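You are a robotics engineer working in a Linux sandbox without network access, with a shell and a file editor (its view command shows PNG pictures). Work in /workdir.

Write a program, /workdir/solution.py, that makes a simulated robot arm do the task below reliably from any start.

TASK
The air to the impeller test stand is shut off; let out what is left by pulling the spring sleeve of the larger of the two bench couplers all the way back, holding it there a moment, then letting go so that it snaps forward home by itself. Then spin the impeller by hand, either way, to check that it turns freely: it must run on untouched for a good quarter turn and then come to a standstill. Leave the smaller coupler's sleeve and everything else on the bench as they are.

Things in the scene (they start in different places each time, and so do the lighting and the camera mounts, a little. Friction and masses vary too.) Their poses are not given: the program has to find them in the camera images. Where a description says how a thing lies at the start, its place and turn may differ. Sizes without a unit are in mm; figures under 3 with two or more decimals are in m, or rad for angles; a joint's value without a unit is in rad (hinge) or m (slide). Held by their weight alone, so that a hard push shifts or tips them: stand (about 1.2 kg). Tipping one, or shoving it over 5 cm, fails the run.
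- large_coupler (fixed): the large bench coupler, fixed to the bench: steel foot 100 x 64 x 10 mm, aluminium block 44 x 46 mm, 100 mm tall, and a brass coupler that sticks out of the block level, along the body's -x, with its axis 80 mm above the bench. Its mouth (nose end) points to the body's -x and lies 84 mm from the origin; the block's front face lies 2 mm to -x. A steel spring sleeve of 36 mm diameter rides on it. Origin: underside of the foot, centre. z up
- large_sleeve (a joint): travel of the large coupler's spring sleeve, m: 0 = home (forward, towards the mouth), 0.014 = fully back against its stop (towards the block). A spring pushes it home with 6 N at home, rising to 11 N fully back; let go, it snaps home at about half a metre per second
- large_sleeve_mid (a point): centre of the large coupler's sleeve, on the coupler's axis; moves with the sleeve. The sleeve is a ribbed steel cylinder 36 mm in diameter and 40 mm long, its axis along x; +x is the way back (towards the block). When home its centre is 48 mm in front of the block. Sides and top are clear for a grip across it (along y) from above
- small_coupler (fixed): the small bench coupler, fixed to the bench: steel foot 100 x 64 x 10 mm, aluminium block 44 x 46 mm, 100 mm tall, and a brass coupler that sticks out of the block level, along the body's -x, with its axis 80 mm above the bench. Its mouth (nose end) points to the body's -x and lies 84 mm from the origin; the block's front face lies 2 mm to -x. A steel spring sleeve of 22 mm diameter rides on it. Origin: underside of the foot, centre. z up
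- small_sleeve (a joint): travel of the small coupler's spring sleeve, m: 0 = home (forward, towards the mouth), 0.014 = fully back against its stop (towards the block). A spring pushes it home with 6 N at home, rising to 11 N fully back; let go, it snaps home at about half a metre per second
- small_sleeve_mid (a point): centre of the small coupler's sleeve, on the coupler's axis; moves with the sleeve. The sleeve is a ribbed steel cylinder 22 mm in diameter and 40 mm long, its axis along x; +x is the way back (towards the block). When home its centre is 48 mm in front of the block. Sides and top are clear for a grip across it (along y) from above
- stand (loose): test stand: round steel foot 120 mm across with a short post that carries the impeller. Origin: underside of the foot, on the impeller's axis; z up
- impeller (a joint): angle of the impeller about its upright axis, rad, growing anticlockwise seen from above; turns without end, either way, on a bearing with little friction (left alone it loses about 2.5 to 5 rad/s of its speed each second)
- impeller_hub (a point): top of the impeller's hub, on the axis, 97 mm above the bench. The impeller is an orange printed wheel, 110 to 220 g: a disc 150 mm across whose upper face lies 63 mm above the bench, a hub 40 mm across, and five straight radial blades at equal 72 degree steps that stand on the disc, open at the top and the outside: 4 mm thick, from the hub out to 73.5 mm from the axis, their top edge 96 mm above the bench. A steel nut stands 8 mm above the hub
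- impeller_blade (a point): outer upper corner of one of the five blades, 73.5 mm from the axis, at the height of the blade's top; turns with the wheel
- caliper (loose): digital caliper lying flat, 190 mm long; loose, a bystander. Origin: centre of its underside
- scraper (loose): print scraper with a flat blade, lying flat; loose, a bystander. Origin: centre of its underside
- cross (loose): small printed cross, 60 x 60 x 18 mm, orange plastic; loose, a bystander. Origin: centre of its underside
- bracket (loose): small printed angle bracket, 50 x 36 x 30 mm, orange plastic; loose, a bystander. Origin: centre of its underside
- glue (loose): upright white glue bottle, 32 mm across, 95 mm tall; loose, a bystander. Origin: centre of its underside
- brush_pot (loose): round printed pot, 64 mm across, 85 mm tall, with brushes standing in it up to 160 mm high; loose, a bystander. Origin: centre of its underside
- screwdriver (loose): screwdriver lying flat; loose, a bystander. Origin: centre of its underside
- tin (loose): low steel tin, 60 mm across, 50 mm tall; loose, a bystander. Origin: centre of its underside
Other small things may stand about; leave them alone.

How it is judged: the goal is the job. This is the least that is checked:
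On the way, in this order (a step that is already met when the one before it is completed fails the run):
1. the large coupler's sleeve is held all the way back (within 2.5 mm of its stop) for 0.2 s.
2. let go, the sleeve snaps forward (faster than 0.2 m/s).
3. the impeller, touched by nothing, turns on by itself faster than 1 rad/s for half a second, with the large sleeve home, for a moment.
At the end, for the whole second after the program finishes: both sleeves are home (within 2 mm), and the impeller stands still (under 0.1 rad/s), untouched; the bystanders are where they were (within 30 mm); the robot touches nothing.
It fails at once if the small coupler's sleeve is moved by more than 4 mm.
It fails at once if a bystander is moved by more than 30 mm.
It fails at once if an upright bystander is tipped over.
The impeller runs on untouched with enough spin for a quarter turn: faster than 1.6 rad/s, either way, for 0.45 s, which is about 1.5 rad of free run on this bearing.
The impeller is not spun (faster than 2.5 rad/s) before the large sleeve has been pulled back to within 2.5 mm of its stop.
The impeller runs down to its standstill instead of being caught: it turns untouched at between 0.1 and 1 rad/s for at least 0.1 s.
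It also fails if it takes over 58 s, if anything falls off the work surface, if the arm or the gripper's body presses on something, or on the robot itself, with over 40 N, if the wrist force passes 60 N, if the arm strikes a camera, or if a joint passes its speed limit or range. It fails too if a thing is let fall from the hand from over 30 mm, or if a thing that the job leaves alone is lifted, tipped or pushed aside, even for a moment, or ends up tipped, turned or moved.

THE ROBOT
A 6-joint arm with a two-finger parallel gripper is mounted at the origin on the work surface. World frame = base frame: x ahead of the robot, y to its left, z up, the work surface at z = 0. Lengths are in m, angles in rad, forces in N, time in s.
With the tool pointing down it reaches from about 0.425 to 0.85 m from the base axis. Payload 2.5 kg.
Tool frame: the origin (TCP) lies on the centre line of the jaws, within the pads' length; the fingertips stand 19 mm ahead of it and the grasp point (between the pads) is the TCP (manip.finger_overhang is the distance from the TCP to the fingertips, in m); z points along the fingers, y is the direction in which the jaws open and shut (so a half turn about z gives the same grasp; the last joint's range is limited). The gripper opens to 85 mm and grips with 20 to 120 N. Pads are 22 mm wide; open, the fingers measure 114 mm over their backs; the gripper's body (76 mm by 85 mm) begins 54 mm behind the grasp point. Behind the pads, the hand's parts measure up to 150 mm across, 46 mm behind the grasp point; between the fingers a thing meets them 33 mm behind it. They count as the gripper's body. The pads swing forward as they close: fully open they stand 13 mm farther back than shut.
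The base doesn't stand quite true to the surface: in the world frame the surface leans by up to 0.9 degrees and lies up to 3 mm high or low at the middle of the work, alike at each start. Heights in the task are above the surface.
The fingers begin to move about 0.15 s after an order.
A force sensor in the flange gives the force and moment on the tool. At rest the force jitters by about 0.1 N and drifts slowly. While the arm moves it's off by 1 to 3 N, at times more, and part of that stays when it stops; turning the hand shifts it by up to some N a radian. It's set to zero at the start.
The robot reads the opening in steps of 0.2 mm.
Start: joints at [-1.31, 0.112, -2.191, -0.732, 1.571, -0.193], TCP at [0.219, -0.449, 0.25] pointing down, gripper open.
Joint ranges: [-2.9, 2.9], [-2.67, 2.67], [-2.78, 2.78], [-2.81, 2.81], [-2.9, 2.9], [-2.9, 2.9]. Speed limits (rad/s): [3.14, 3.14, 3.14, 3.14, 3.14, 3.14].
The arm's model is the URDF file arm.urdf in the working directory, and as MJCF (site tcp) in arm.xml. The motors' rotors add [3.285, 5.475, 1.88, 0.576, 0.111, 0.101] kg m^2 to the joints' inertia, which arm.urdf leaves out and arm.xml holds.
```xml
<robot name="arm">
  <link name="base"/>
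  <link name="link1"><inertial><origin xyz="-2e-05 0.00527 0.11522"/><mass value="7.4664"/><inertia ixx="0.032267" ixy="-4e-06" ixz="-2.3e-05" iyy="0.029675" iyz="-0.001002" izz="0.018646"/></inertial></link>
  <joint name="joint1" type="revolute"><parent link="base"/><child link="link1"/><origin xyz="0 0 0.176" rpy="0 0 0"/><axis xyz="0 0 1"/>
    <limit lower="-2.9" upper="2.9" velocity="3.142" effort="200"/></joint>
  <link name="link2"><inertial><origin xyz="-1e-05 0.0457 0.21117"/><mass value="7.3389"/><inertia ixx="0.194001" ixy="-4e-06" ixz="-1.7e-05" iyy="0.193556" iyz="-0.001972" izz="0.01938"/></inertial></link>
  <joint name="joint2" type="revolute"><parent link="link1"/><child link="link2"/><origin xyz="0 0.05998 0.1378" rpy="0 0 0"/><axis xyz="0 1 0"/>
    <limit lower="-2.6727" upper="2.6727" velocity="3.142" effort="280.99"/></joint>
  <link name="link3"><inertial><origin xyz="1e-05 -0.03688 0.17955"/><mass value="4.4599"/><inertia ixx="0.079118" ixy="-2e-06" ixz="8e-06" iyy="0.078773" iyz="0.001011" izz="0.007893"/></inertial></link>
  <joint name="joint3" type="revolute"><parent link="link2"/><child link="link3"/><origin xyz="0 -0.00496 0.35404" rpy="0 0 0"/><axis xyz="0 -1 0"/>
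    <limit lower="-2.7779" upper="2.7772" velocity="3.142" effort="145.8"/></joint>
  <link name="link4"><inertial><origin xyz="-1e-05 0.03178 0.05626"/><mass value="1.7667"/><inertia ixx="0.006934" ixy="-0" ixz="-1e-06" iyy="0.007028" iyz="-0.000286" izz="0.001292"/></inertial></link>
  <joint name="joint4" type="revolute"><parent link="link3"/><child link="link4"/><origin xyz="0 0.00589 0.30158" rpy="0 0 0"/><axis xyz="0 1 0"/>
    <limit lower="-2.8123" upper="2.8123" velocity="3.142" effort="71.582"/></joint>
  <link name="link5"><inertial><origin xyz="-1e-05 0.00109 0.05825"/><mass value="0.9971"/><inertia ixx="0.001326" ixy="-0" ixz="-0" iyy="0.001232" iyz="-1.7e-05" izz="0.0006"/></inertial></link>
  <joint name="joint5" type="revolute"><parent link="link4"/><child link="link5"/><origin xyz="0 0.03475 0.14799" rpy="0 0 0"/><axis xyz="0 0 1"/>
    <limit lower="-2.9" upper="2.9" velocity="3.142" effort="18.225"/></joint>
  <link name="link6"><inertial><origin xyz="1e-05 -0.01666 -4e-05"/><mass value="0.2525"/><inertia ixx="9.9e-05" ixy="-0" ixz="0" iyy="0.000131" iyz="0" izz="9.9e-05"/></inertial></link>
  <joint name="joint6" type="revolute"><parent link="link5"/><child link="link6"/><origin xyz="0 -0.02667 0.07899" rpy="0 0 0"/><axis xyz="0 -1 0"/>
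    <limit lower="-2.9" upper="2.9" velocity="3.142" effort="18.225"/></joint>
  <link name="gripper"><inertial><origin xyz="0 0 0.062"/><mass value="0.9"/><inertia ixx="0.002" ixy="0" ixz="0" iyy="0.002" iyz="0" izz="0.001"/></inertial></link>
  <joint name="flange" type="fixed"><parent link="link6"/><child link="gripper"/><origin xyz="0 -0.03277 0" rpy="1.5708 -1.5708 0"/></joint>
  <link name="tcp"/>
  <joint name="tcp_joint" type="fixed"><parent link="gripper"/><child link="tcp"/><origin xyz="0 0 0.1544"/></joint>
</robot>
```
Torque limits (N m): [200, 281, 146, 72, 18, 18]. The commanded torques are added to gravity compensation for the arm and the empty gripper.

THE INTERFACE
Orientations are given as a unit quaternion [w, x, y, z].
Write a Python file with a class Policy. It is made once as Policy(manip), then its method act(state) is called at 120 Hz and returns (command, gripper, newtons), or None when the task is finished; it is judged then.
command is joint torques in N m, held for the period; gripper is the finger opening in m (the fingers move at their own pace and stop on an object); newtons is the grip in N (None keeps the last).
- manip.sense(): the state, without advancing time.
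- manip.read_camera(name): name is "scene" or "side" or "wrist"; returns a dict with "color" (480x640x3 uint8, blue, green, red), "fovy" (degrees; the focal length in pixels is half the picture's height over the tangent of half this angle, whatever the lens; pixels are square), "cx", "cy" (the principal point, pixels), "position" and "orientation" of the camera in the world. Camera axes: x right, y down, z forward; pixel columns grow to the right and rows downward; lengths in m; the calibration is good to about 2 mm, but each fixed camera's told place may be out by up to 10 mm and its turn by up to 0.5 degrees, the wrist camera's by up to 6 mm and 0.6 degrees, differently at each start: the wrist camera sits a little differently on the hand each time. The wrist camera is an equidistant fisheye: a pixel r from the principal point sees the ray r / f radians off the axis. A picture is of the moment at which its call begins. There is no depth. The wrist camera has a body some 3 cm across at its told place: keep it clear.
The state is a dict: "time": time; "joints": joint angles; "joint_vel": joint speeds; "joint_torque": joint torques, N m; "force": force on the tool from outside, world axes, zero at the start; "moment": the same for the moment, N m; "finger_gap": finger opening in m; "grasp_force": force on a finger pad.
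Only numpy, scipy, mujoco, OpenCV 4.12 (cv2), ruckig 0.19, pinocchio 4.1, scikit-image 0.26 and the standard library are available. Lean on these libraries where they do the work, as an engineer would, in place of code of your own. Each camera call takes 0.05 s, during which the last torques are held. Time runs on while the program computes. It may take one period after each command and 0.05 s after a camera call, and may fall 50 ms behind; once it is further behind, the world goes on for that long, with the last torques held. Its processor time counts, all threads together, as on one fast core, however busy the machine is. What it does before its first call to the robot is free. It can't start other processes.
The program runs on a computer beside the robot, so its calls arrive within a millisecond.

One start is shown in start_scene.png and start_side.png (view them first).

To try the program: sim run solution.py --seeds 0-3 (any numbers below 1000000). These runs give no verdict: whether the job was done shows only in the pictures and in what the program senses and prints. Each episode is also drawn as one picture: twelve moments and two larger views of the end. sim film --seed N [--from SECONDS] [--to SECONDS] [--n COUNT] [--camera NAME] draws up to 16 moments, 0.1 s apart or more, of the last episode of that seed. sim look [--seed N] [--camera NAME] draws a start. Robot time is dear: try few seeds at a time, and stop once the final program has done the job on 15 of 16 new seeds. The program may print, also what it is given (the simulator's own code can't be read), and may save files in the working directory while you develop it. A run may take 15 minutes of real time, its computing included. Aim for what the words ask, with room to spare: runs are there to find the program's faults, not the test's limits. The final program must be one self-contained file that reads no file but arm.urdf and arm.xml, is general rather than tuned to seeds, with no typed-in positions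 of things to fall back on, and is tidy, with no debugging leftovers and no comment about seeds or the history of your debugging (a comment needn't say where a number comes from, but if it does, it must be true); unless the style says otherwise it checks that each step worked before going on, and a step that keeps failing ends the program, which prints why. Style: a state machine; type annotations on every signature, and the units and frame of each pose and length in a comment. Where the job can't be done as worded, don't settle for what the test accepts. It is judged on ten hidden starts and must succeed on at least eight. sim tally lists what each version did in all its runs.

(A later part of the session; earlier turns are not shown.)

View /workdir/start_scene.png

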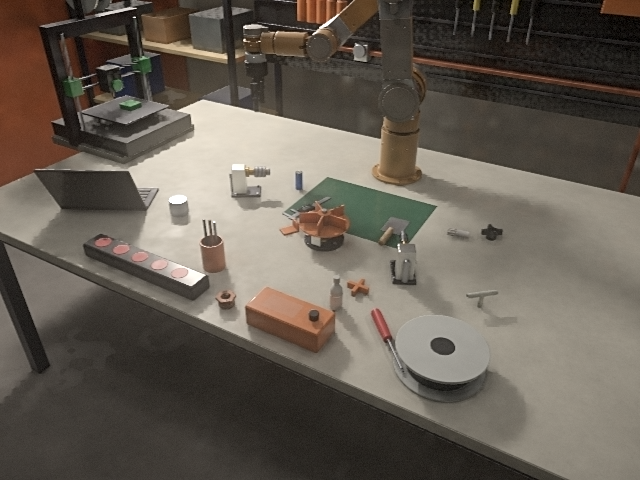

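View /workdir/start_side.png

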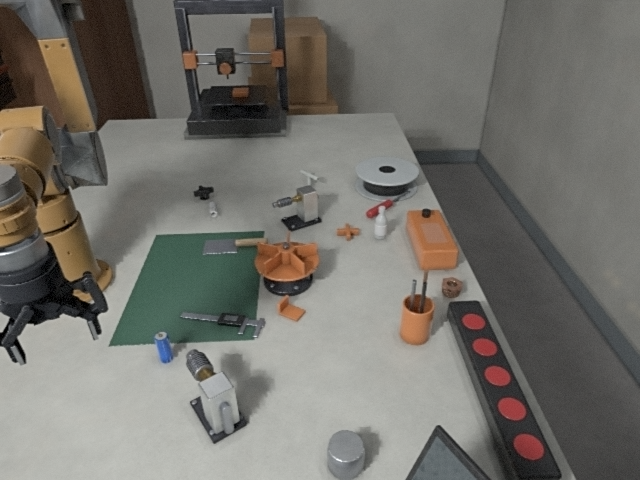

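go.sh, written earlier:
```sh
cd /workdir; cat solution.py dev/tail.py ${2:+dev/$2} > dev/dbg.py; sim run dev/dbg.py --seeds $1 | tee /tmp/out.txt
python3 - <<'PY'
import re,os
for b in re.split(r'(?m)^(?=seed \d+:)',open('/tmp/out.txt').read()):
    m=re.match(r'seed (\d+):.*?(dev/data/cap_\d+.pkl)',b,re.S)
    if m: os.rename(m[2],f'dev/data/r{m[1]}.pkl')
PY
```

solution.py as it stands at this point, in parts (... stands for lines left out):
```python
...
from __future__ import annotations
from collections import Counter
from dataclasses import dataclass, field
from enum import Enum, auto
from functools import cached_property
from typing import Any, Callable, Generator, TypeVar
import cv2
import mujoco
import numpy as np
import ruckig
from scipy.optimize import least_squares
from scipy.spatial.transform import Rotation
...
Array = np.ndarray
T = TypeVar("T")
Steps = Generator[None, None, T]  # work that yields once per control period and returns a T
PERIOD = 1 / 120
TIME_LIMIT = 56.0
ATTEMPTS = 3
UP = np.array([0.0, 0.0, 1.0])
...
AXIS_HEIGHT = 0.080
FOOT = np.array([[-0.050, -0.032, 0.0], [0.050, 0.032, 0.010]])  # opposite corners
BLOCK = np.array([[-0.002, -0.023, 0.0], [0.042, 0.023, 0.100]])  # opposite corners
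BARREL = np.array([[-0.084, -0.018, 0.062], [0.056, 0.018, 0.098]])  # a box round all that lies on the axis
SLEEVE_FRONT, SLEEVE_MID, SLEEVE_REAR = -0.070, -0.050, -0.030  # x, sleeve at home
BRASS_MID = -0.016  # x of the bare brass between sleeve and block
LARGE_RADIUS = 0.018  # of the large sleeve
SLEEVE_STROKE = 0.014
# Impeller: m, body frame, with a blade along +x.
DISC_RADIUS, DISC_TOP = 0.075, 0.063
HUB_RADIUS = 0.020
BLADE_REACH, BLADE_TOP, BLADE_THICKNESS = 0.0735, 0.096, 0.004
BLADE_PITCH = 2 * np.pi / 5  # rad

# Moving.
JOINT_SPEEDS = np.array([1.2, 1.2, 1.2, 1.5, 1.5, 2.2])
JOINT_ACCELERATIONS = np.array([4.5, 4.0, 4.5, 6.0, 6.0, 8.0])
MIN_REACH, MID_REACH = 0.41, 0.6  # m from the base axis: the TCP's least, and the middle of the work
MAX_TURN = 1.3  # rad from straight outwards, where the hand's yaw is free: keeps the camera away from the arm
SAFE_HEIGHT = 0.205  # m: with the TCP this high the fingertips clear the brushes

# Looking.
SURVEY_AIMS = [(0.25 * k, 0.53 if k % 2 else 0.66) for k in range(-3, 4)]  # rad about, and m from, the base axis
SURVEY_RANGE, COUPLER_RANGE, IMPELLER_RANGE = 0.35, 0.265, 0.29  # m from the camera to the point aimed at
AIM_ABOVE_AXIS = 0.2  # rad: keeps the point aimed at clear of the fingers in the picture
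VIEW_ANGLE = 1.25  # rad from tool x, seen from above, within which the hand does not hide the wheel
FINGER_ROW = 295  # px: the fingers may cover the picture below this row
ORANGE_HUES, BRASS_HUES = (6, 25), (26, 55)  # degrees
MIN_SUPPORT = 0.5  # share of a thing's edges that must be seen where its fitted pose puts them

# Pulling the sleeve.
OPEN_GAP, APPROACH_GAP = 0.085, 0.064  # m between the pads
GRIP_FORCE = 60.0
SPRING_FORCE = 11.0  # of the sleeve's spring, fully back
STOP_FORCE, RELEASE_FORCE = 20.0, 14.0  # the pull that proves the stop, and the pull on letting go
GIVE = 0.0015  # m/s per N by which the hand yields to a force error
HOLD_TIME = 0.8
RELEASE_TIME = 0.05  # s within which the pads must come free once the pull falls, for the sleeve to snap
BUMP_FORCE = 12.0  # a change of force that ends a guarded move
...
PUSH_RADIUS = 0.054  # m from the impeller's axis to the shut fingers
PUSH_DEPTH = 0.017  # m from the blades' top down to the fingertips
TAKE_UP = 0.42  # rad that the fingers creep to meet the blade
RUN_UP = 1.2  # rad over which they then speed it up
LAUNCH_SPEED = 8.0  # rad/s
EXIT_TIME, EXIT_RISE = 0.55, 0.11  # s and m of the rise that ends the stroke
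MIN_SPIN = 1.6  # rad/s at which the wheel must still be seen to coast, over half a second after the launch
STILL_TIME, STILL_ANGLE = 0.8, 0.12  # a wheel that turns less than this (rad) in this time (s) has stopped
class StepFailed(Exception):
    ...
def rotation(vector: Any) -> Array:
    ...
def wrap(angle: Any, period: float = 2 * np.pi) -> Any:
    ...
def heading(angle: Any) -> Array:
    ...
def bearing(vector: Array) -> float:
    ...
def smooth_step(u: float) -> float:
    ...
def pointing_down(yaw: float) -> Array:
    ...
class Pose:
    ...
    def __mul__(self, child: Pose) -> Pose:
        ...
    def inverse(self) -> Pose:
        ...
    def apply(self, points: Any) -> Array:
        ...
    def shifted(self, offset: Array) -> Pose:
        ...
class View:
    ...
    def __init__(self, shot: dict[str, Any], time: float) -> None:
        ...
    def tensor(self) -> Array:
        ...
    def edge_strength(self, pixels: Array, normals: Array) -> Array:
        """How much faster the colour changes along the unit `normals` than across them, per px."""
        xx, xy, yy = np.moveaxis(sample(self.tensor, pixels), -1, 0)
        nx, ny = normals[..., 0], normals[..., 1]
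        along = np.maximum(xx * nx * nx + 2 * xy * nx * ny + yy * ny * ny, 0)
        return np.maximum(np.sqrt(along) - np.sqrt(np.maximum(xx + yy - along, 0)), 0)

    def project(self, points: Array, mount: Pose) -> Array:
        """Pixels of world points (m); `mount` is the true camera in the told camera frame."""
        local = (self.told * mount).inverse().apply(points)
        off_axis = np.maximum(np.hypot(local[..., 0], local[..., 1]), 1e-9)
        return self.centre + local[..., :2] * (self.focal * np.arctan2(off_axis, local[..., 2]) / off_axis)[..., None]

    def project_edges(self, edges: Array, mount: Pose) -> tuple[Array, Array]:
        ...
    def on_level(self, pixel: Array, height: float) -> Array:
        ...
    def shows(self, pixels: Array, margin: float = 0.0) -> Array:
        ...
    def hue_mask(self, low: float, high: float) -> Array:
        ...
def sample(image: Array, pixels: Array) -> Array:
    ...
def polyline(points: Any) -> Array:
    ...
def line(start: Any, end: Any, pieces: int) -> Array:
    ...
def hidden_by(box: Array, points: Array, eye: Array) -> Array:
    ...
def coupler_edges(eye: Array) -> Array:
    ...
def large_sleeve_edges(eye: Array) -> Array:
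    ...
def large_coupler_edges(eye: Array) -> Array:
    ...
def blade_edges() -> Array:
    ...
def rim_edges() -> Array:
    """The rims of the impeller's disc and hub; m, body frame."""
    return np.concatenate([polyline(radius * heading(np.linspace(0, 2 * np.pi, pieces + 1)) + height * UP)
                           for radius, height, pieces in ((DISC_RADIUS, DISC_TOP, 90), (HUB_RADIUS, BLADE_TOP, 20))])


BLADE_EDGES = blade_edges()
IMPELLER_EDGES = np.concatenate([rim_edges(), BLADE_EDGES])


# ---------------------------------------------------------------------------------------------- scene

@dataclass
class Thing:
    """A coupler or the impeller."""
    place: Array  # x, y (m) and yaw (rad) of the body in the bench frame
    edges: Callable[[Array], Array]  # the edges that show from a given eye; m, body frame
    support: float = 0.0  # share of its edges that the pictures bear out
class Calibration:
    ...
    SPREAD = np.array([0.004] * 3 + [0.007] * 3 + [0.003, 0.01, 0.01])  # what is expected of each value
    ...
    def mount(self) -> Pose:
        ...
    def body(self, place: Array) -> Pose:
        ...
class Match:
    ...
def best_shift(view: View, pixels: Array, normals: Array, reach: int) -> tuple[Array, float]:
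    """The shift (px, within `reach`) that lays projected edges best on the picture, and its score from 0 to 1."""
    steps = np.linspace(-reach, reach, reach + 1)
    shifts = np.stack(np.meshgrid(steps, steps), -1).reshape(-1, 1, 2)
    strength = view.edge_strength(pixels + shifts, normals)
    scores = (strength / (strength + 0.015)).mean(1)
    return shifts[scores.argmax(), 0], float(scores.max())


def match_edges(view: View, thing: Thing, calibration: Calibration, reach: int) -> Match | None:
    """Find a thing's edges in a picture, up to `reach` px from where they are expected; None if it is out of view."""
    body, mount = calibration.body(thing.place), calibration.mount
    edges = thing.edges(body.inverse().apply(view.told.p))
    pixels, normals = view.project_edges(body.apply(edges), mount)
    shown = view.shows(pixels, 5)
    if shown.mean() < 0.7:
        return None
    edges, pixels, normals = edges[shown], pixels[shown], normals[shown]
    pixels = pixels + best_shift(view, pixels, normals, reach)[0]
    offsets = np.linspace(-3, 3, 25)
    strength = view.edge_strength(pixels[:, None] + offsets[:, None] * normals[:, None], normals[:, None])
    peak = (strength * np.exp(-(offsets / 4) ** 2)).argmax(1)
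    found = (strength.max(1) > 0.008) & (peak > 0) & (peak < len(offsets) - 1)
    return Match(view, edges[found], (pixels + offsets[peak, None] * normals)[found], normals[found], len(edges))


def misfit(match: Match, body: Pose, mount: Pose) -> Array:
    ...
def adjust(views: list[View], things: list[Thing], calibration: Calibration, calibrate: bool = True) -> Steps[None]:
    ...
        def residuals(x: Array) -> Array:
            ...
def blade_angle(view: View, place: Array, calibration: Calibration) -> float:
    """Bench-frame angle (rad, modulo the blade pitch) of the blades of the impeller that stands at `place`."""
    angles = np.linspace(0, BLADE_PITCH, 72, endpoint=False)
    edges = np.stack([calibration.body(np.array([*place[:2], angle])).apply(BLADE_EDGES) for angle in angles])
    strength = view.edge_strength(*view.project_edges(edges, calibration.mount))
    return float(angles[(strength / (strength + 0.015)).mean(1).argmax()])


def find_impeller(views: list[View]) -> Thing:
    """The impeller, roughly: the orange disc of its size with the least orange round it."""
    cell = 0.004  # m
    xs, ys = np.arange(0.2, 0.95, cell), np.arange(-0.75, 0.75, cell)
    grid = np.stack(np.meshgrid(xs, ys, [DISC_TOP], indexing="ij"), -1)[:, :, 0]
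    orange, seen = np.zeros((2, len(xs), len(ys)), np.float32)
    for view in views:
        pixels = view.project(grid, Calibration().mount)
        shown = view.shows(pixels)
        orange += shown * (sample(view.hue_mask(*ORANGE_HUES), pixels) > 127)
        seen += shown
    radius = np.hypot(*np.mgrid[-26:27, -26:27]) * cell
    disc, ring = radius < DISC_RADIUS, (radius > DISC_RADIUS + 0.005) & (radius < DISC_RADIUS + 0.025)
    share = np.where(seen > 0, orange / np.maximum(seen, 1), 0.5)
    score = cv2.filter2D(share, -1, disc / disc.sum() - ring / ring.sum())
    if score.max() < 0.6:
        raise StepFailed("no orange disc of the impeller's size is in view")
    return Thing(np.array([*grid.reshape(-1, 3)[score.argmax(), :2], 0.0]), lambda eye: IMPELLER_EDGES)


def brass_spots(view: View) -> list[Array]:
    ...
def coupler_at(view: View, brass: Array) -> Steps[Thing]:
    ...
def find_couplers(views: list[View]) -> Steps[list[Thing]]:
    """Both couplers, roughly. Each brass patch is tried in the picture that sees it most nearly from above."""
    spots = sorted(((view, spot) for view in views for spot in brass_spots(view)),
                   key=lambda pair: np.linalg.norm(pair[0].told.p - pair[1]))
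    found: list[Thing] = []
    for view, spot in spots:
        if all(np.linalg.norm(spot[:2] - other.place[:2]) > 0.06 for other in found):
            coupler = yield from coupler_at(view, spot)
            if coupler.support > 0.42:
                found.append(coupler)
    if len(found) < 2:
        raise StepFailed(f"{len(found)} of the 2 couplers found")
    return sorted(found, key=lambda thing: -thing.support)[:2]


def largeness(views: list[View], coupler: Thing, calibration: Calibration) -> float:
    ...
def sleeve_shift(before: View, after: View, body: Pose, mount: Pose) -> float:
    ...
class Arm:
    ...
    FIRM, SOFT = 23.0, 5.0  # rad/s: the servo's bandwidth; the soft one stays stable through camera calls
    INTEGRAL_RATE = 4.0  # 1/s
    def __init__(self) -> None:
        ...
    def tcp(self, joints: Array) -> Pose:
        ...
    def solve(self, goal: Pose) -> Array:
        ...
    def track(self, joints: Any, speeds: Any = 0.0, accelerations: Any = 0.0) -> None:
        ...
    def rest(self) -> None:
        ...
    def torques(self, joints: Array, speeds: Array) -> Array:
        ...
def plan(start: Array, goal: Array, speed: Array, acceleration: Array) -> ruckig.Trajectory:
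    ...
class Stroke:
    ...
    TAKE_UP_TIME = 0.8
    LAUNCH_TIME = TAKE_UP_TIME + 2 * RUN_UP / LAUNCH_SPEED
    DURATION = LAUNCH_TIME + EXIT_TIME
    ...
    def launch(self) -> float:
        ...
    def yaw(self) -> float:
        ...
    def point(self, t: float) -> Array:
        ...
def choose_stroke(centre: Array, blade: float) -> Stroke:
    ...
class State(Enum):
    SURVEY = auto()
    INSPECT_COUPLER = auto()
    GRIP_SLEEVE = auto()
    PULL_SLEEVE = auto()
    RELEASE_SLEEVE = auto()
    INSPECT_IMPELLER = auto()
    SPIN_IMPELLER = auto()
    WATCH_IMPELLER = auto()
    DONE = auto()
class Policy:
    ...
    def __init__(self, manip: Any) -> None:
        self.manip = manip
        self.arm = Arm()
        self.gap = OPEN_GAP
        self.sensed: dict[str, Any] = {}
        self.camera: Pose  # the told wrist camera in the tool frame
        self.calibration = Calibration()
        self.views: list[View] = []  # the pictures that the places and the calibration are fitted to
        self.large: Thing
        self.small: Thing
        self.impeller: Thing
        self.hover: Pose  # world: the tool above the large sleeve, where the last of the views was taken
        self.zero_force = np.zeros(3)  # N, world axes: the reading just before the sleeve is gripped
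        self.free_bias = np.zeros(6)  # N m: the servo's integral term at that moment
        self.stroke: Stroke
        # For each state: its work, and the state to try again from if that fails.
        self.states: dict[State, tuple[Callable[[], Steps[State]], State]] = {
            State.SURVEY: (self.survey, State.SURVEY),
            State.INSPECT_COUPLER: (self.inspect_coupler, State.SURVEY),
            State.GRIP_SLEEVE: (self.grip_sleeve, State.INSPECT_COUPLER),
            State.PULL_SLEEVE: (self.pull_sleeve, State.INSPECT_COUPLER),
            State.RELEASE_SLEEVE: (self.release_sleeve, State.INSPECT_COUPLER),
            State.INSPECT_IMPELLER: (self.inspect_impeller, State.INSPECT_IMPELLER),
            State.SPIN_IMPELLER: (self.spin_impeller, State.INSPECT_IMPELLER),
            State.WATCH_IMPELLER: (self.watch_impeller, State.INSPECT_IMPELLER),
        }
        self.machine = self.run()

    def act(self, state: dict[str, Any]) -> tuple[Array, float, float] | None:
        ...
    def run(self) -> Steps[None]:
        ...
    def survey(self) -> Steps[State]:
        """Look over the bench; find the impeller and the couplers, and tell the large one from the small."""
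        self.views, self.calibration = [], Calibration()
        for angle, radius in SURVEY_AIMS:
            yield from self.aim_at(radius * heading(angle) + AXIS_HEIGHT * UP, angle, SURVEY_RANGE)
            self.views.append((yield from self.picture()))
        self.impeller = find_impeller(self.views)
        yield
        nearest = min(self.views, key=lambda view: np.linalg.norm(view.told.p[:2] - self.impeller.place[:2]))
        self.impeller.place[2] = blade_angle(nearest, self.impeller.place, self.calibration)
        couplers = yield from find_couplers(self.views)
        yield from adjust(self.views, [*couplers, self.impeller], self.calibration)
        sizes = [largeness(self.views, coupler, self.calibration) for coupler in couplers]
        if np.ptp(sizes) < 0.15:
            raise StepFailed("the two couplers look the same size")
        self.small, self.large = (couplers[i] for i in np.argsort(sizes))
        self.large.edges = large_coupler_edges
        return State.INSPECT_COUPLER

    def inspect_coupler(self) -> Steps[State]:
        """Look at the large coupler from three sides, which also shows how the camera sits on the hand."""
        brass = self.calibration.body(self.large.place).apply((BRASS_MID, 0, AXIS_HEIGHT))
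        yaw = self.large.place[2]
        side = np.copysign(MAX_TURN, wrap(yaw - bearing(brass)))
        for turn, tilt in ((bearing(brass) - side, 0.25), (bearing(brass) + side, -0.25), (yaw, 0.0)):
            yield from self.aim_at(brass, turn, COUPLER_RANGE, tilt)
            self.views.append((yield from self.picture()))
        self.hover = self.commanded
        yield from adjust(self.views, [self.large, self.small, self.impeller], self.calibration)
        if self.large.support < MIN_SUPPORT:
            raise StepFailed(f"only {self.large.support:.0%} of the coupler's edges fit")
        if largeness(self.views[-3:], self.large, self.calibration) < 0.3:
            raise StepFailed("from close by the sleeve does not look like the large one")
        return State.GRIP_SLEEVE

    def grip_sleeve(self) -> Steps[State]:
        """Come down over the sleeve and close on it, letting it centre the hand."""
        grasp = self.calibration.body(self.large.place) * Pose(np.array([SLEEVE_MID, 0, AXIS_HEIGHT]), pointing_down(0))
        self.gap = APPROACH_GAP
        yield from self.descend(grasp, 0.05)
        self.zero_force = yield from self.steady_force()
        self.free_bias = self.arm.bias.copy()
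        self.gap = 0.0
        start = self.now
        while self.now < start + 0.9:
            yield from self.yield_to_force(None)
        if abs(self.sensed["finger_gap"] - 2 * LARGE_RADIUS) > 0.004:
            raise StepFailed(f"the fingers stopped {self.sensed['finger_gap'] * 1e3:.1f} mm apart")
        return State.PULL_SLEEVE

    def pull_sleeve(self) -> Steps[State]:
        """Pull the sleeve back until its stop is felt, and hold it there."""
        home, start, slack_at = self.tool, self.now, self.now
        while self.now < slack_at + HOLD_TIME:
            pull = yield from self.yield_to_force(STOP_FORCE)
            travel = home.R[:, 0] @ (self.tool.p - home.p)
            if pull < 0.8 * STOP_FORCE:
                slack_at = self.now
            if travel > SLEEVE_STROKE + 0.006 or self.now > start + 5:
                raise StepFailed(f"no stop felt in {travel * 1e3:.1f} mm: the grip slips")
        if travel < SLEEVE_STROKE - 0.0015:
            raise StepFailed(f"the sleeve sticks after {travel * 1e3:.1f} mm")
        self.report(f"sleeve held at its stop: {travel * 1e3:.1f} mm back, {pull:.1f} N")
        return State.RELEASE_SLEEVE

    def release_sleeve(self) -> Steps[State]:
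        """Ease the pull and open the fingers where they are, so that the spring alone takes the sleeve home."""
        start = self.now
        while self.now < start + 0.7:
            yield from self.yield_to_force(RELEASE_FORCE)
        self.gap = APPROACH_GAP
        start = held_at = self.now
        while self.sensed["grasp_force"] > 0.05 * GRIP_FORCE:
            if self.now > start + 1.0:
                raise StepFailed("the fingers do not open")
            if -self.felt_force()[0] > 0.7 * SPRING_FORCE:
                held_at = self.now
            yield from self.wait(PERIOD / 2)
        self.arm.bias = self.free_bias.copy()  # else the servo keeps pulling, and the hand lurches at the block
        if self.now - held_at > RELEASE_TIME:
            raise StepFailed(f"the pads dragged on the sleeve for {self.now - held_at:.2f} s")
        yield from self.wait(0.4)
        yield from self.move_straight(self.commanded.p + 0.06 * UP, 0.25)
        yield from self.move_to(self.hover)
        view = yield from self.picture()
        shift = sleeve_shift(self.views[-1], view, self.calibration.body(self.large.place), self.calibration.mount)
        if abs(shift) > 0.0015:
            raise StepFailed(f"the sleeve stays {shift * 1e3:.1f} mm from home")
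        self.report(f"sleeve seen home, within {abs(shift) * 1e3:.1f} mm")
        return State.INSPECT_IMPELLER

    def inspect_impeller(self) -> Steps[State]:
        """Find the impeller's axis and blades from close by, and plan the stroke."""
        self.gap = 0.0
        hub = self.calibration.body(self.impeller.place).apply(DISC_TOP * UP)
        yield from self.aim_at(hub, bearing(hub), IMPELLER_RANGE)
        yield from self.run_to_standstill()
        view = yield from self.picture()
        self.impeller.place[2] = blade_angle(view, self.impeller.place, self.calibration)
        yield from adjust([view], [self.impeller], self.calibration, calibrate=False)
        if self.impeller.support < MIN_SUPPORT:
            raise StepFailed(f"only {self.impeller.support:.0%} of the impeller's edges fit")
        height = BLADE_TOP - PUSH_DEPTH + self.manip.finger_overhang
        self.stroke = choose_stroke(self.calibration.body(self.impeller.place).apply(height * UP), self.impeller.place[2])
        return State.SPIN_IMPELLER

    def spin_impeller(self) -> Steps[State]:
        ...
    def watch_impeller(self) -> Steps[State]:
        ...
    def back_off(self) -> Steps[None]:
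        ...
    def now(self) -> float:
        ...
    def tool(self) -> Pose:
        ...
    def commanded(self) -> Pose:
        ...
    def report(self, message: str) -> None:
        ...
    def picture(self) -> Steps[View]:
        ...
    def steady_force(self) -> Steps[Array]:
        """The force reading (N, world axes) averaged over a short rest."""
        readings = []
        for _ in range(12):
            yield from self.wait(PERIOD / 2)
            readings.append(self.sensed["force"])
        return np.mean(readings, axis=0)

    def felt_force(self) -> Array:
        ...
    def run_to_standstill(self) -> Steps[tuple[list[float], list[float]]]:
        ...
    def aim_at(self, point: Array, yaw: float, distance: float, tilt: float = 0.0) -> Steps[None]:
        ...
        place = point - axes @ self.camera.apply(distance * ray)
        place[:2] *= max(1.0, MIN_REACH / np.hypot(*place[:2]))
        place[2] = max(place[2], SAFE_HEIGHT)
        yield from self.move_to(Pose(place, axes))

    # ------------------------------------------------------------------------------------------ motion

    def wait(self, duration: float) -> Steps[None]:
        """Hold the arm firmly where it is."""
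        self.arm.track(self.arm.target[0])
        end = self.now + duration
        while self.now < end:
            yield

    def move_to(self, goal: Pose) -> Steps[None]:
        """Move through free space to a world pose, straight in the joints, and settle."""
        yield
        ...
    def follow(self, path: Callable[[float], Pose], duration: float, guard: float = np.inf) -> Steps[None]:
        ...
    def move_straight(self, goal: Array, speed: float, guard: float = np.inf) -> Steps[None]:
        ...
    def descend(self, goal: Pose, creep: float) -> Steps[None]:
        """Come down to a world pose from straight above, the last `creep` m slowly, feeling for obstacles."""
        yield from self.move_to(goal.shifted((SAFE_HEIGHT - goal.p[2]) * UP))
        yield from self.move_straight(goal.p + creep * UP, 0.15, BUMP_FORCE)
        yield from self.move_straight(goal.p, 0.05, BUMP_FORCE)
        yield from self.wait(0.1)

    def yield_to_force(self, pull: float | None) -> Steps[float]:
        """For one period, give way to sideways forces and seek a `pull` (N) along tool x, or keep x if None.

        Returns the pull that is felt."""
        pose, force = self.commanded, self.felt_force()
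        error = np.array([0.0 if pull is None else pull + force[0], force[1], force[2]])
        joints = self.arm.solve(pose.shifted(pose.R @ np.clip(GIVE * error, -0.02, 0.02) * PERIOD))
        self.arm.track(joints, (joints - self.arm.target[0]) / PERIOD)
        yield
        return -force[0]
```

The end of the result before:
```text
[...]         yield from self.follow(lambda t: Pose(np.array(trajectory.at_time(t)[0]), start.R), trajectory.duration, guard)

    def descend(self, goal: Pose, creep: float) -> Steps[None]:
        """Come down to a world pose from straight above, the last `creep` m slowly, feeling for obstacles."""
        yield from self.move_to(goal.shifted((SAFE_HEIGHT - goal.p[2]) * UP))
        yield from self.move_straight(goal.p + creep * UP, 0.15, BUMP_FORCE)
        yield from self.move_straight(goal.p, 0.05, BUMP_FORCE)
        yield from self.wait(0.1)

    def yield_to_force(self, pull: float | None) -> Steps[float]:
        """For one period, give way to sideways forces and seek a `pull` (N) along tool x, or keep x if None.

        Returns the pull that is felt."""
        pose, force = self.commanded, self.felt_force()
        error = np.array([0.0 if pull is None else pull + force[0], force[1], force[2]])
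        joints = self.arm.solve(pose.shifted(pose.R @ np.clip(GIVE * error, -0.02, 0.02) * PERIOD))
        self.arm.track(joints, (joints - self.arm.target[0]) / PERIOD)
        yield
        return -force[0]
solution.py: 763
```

```bash
cd /workdir; python3 - <<'EOF'
s=open('solution.py').read()
def rep(a,b):
    global s
    assert s.count(a)==1,a
    s=s.replace(a,b)
rep('''MIN_SUPPORT = 0.5  # share''','''FAINT_EDGE, PLAIN_EDGE = 0.008, 0.015  # edge strengths: the least that is matched, and the one that scores 1/2
MIN_DISC_SCORE = 0.6  # share of orange in the disc, less the share round it
MIN_COUPLER_SCORE = 0.42  # edge score that tells a coupler from other brass-coloured things
MIN_LARGENESS, MIN_SIZE_CONTRAST = 0.3, 0.15  # outline score of the large sleeve, and its lead over the small one
MIN_SUPPORT = 0.5  # share''')
rep('''    def project(self, points''','''    def edge_score(self, pixels: Array, normals: Array) -> Array:
        """How plainly each row of projected edges shows in the picture, from 0 to 1."""
        strength = self.edge_strength(pixels, normals)
        return (strength / (strength + PLAIN_EDGE)).mean(-1)

    def project(self, points''')
rep('''    strength = view.edge_strength(pixels + shifts, normals)
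    scores = (strength / (strength + 0.015)).mean(1)
''','''    scores = view.edge_score(pixels + shifts, normals)
''')
rep('''    strength = view.edge_strength(*view.project_edges(edges, calibration.mount))
    return float(angles[(strength / (strength + 0.015)).mean(1).argmax()])
''','''    return float(angles[view.edge_score(*view.project_edges(edges, calibration.mount)).argmax()])
''')
rep("strength.max(1) > 0.008","strength.max(1) > FAINT_EDGE")
rep("score.max() < 0.6","score.max() < MIN_DISC_SCORE")
rep("coupler.support > 0.42","coupler.support > MIN_COUPLER_SCORE")
rep("np.ptp(sizes) < 0.15","np.ptp(sizes) < MIN_SIZE_CONTRAST")
rep("self.calibration) < 0.3:","self.calibration) < MIN_LARGENESS:")
rep('''        height = BLADE_TOP - PUSH_DEPTH + self.manip.finger_overhang
        self.stroke = choose_stroke(self.calibration.body(self.impeller.place).apply(height * UP), self.impeller.place[2])
''','''        height = BLADE_TOP - PUSH_DEPTH + self.manip.finger_overhang  # m: the TCP above the bench
        centre = self.calibration.body(self.impeller.place).apply(height * UP)  # m, world
        self.stroke = choose_stroke(centre, self.impeller.place[2])
''')
rep('''        grasp = self.calibration.body(self.large.place) * Pose(np.array([SLEEVE_MID, 0, AXIS_HEIGHT]), pointing_down(0))
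        self.gap = APPROACH_GAP
        yield from self.descend(grasp, 0.05)
''','''        grasp = Pose(np.array([SLEEVE_MID, 0, AXIS_HEIGHT]), pointing_down(0))  # the tool in the body frame
        self.gap = APPROACH_GAP
        yield from self.descend(self.calibration.body(self.large.place) * grasp, 0.05)
''')
rep("(BRASS_MID, 0, AXIS_HEIGHT))\n","(BRASS_MID, 0, AXIS_HEIGHT))  # m, world\n")
rep(".apply(DISC_TOP * UP)\n        yield from self.aim",".apply(DISC_TOP * UP)  # m, world\n        yield from self.aim")
rep("travel = home.R[:, 0] @ (self.tool.p - home.p)\n","travel = home.R[:, 0] @ (self.tool.p - home.p)  # m along the coupler's axis\n")
rep("self.gap = OPEN_GAP\n","self.gap = OPEN_GAP  # m: the finger opening ordered\n")
rep("JOINT_SPEEDS = np.array([1.2, 1.2, 1.2, 1.5, 1.5, 2.2])","JOINT_SPEEDS = np.array([1.2, 1.2, 1.2, 1.5, 1.5, 2.2])  # rad/s")
rep("6.0, 6.0, 8.0])","6.0, 6.0, 8.0])  # rad/s^2")
rep("    support: float = 0.0  # share of its edges that the pictures bear out","    support: float = 0.0  # how well the pictures bear out its edges, from 0 to 1")
rep('''    def yield_to_force(''','''    def give_way(''') ; s=s.replace("self.yield_to_force(","self.give_way(")
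s=s.replace("self.wait(PERIOD / 2)","self.wait()")
rep('''    def wait(self, duration: float) -> Steps[None]:
        """Hold the arm firmly where it is."""
        self.arm.track(self.arm.target[0])
        end = self.now + duration
''','''    def wait(self, duration: float = 0.0) -> Steps[None]:
        """Hold the arm firmly where it is, for at least one period."""
        self.arm.track(self.arm.target[0])
        end = self.now + duration
        yield
''')
open('solution.py','w').write(s)
EOF
awk 'length>120{print FILENAME": "FNR}' solution.py
cat > dev/fault.py <<'EOF'
_P2=Policy
class Policy(_P2):
    n=0
    def descend(s,goal,creep):
        s.n+=1
        if s.n==1: goal=goal.shifted(goal.R[:,1]*0.03)
        if s.n==3:
            c=s.stroke.centre; goal=Pose(c+PUSH_RADIUS*heading(s.stroke.start+BLADE_PITCH/2),goal.R)
        yield from super().descend(goal,creep)
EOF
bash dev/go.sh 16 fault.py; sed -n 325,470p solution.py
```

```text
seed 16: ran (44.56 s)
  peaks (forces smoothed over 0.04 s; joint_speed as a share of its limit): {'wrist_N': 20.33, 'joint_speed': 0.71}
  printed:
    SURVEY 7.6 cal [ 0.001  -0.0074 -0.0009  0.0002  0.0036 -0.0004 -0.0002  0.0046 -0.0034] L [ 0.6055 -0.0756 -0.5259] sup [0.83 0.86 0.81] size 0.75 0.03
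    INSPECT_COUPLER 12.5 cal [ 0.0014 -0.0029  0.0004  0.005   0.0016 -0.0016  0.0013  0.0059 -0.0063] L [ 0.6031 -0.0747 -0.5317] sup [0.79 0.84 0.81] size 0.71 0.03
     14.4 s  GRIP_SLEEVE failed: the hand met something at [ 0.545 -0.076  0.109]
    INSPECT_COUPLER 20.9 cal [ 0.0012 -0.0033  0.0006  0.0042  0.0017 -0.0018  0.0007  0.0061 -0.0058] L [ 0.603  -0.0745 -0.5335] sup [0.81 0.85 0.81] size 0.7 0.03
    grip gap 0.034547 tcp in body [-0.0498  0.0005  0.0806]
     26.3 s  sleeve held at its stop: 14.2 mm back, 21.5 N
     29.0 s  sleeve seen home, within 0.0 mm
    imp [ 0.5441 -0.3503  0.9383] 0.95 -1
     33.1 s  SPIN_IMPELLER failed: the hand met something at [ 0.543 -0.405  0.111]
    imp [ 0.544  -0.3503  0.9299] 0.96 -1
     43.2 s  impeller seen coasting at 6.4 rad/s; it ran free for over 9.2 rad and stands still
     43.2 s  done
    dev/data/cap_1799219979740373042.pkl
seed 16 drawn, picture: /workdir/pics/film_28_16.png
1 run
def best_shift(view: View, pixels: Array, normals: Array, reach: int) -> tuple[Array, float]:
    """The shift (px, within `reach`) that lays projected edges best on the picture, and its score from 0 to 1."""
    steps = np.linspace(-reach, reach, reach + 1)
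    shifts = np.stack(np.meshgrid(steps, steps), -1).reshape(-1, 1, 2)
    scores = view.edge_score(pixels + shifts, normals)
    return shifts[scores.argmax(), 0], float(scores.max())


def match_edges(view: View, thing: Thing, calibration: Calibration, reach: int) -> Match | None:
    """Find a thing's edges in a picture, up to `reach` px from where they are expected; None if it is out of view."""
    body, mount = calibration.body(thing.place), calibration.mount
    edges = thing.edges(body.inverse().apply(view.told.p))
    pixels, normals = view.project_edges(body.apply(edges), mount)
    shown = view.shows(pixels, 5)
    if shown.mean() < 0.7:
        return None
    edges, pixels, normals = edges[shown], pixels[shown], normals[shown]
    pixels = pixels + best_shift(view, pixels, normals, reach)[0]
    offsets = np.linspace(-3, 3, 25)
    strength = view.edge_strength(pixels[:, None] + offsets[:, None] * normals[:, None], normals[:, None])
    peak = (strength * np.exp(-(offsets / 4) ** 2)).argmax(1)
    found = (strength.max(1) > FAINT_EDGE) & (peak > 0) & (peak < len(offsets) - 1)
    return Match(view, edges[found], (pixels + offsets[peak, None] * normals)[found], normals[found], len(edges))


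def misfit(match: Match, body: Pose, mount: Pose) -> Array:
    """Distances (px) of a match's projected edges from those in the picture."""
    return ((match.view.project(body.apply(match.edges.mean(1)), mount) - match.pixels) * match.normals).sum(1)


def adjust(views: list[View], things: list[Thing], calibration: Calibration, calibrate: bool = True) -> Steps[None]:
    """Fit the things' places, and the calibration if asked, to the edges in all the views; changes them in place."""
    expected = np.zeros(9) if calibrate else calibration.values
    spread = Calibration.SPREAD * (1.0 if calibrate else 0.002)
    for reach in (14, 6, 2, 0, 0):
        matches: list[tuple[int, Match]] = []
        for view in views:
            for index, thing in enumerate(things):
                if (match := match_edges(view, thing, calibration, reach)) is not None:
                    matches.append((index, match))
            yield

        def residuals(x: Array) -> Array:
            trial = Calibration(x[:9])
            mount, bodies = trial.mount, [trial.body(place) for place in x[9:].reshape(-1, 3)]
            return np.concatenate([*(misfit(match, bodies[i], mount) for i, match in matches),
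                                   2 * (x[:9] - expected) / spread])

        start = np.concatenate([calibration.values, *(thing.place for thing in things)])
        fit = least_squares(residuals, start, loss="soft_l1", f_scale=0.7, x_scale=0.005, max_nfev=6).x
        calibration.values = fit[:9]
        for thing, place in zip(things, fit[9:].reshape(-1, 3)):
            thing.place = place
        yield
    for index, thing in enumerate(things):
        own = [match for i, match in matches if i == index]
        close = sum((abs(misfit(match, calibration.body(thing.place), calibration.mount)) < 1.5).sum() for match in own)
        thing.support = close / max(sum(match.tried for match in own), 1)


def blade_angle(view: View, place: Array, calibration: Calibration) -> float:
    """Bench-frame angle (rad, modulo the blade pitch) of the blades of the impeller that stands at `place`."""
    angles = np.linspace(0, BLADE_PITCH, 72, endpoint=False)
    edges = np.stack([calibration.body(np.array([*place[:2], angle])).apply(BLADE_EDGES) for angle in angles])
    return float(angles[view.edge_score(*view.project_edges(edges, calibration.mount)).argmax()])


def find_impeller(views: list[View]) -> Thing:
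    """The impeller, roughly: the orange disc of its size with the least orange round it."""
    cell = 0.004  # m
    xs, ys = np.arange(0.2, 0.95, cell), np.arange(-0.75, 0.75, cell)
    grid = np.stack(np.meshgrid(xs, ys, [DISC_TOP], indexing="ij"), -1)[:, :, 0]
    orange, seen = np.zeros((2, len(xs), len(ys)), np.float32)
    for view in views:
        pixels = view.project(grid, Calibration().mount)
        shown = view.shows(pixels)
        orange += shown * (sample(view.hue_mask(*ORANGE_HUES), pixels) > 127)
        seen += shown
    radius = np.hypot(*np.mgrid[-26:27, -26:27]) * cell
    disc, ring = radius < DISC_RADIUS, (radius > DISC_RADIUS + 0.005) & (radius < DISC_RADIUS + 0.025)
    share = np.where(seen > 0, orange / np.maximum(seen, 1), 0.5)
    score = cv2.filter2D(share, -1, disc / disc.sum() - ring / ring.sum())
    if score.max() < MIN_DISC_SCORE:
        raise StepFailed("no orange disc of the impeller's size is in view")
    return Thing(np.array([*grid.reshape(-1, 3)[score.argmax(), :2], 0.0]), lambda eye: IMPELLER_EDGES)


def brass_spots(view: View) -> list[Array]:
    """World points (m) of the brass-coloured patches in a picture, were they at the couplers' height."""
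    mask = cv2.morphologyEx(view.hue_mask(*BRASS_HUES), cv2.MORPH_OPEN, np.ones((3, 3), np.uint8))
    _, _, stats, centres = cv2.connectedComponentsWithStats(mask)
    return [view.on_level(centre, AXIS_HEIGHT) for area, centre in zip(stats[1:, cv2.CC_STAT_AREA], centres[1:])
            if 50 < area < 2500 and view.shows(centre, 10)]


def coupler_at(view: View, brass: Array) -> Steps[Thing]:
    """The coupler that best explains the edges round a brass patch at `brass` (m, world), roughly."""
    nominal = Calibration()
    trials = []
    for yaw in np.linspace(-np.pi, np.pi, 72, endpoint=False):
        place = np.append((brass - BRASS_MID * heading(yaw))[:2], yaw)
        body = nominal.body(place)
        edges = body.apply(coupler_edges(body.inverse().apply(view.told.p)))
        trials.append(Thing(place, coupler_edges, best_shift(view, *view.project_edges(edges, nominal.mount), 8)[1]))
        if len(trials) % 12 == 0:
            yield
    return max(trials, key=lambda thing: thing.support)


def find_couplers(views: list[View]) -> Steps[list[Thing]]:
    """Both couplers, roughly. Each brass patch is tried in the picture that sees it most nearly from above."""
    spots = sorted(((view, spot) for view in views for spot in brass_spots(view)),
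                   key=lambda pair: np.linalg.norm(pair[0].told.p - pair[1]))
    found: list[Thing] = []
    for view, spot in spots:
        if all(np.linalg.norm(spot[:2] - other.place[:2]) > 0.06 for other in found):
            coupler = yield from coupler_at(view, spot)
            if coupler.support > MIN_COUPLER_SCORE:
                found.append(coupler)
    if len(found) < 2:
        raise StepFailed(f"{len(found)} of the 2 couplers found")
    return sorted(found, key=lambda thing: -thing.support)[:2]


def largeness(views: list[View], coupler: Thing, calibration: Calibration) -> float:
    """How plainly the views show a large sleeve's outline on this coupler, from 0 to 1."""
    body, scores = calibration.body(coupler.place), []
    for view in views:
        outline = body.apply(large_sleeve_edges(body.inverse().apply(view.told.p)))
        pixels, normals = view.project_edges(outline, calibration.mount)
        shown = view.shows(pixels, 3)
        if shown.mean() > 0.6:
            scores.append(best_shift(view, pixels[shown], normals[shown], 1)[1])
    if not scores:
        raise StepFailed("a coupler's sleeve is out of view")
    return float(np.mean(scores))


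def sleeve_shift(before: View, after: View, body: Pose, mount: Pose) -> float:
    """How far back (m) the large sleeve has moved between two pictures taken from the same place."""
    strip = np.stack(np.meshgrid(np.linspace(SLEEVE_FRONT - 0.004, SLEEVE_REAR + 0.008, 105),
                                 np.linspace(-0.006, 0.006, 7), [AXIS_HEIGHT + LARGE_RADIUS]), -1)[:, :, 0]
    reference = sample(before.image, before.project(body.apply(strip), mount))
    shifts = np.arange(-0.003, SLEEVE_STROKE + 0.002, 0.00025)
    moved = (sample(after.image, after.project(body.apply(strip + (shift, 0, 0)), mount)) for shift in shifts)
    return float(shifts[np.argmin([np.abs(patch - reference).mean() for patch in moved])])
```

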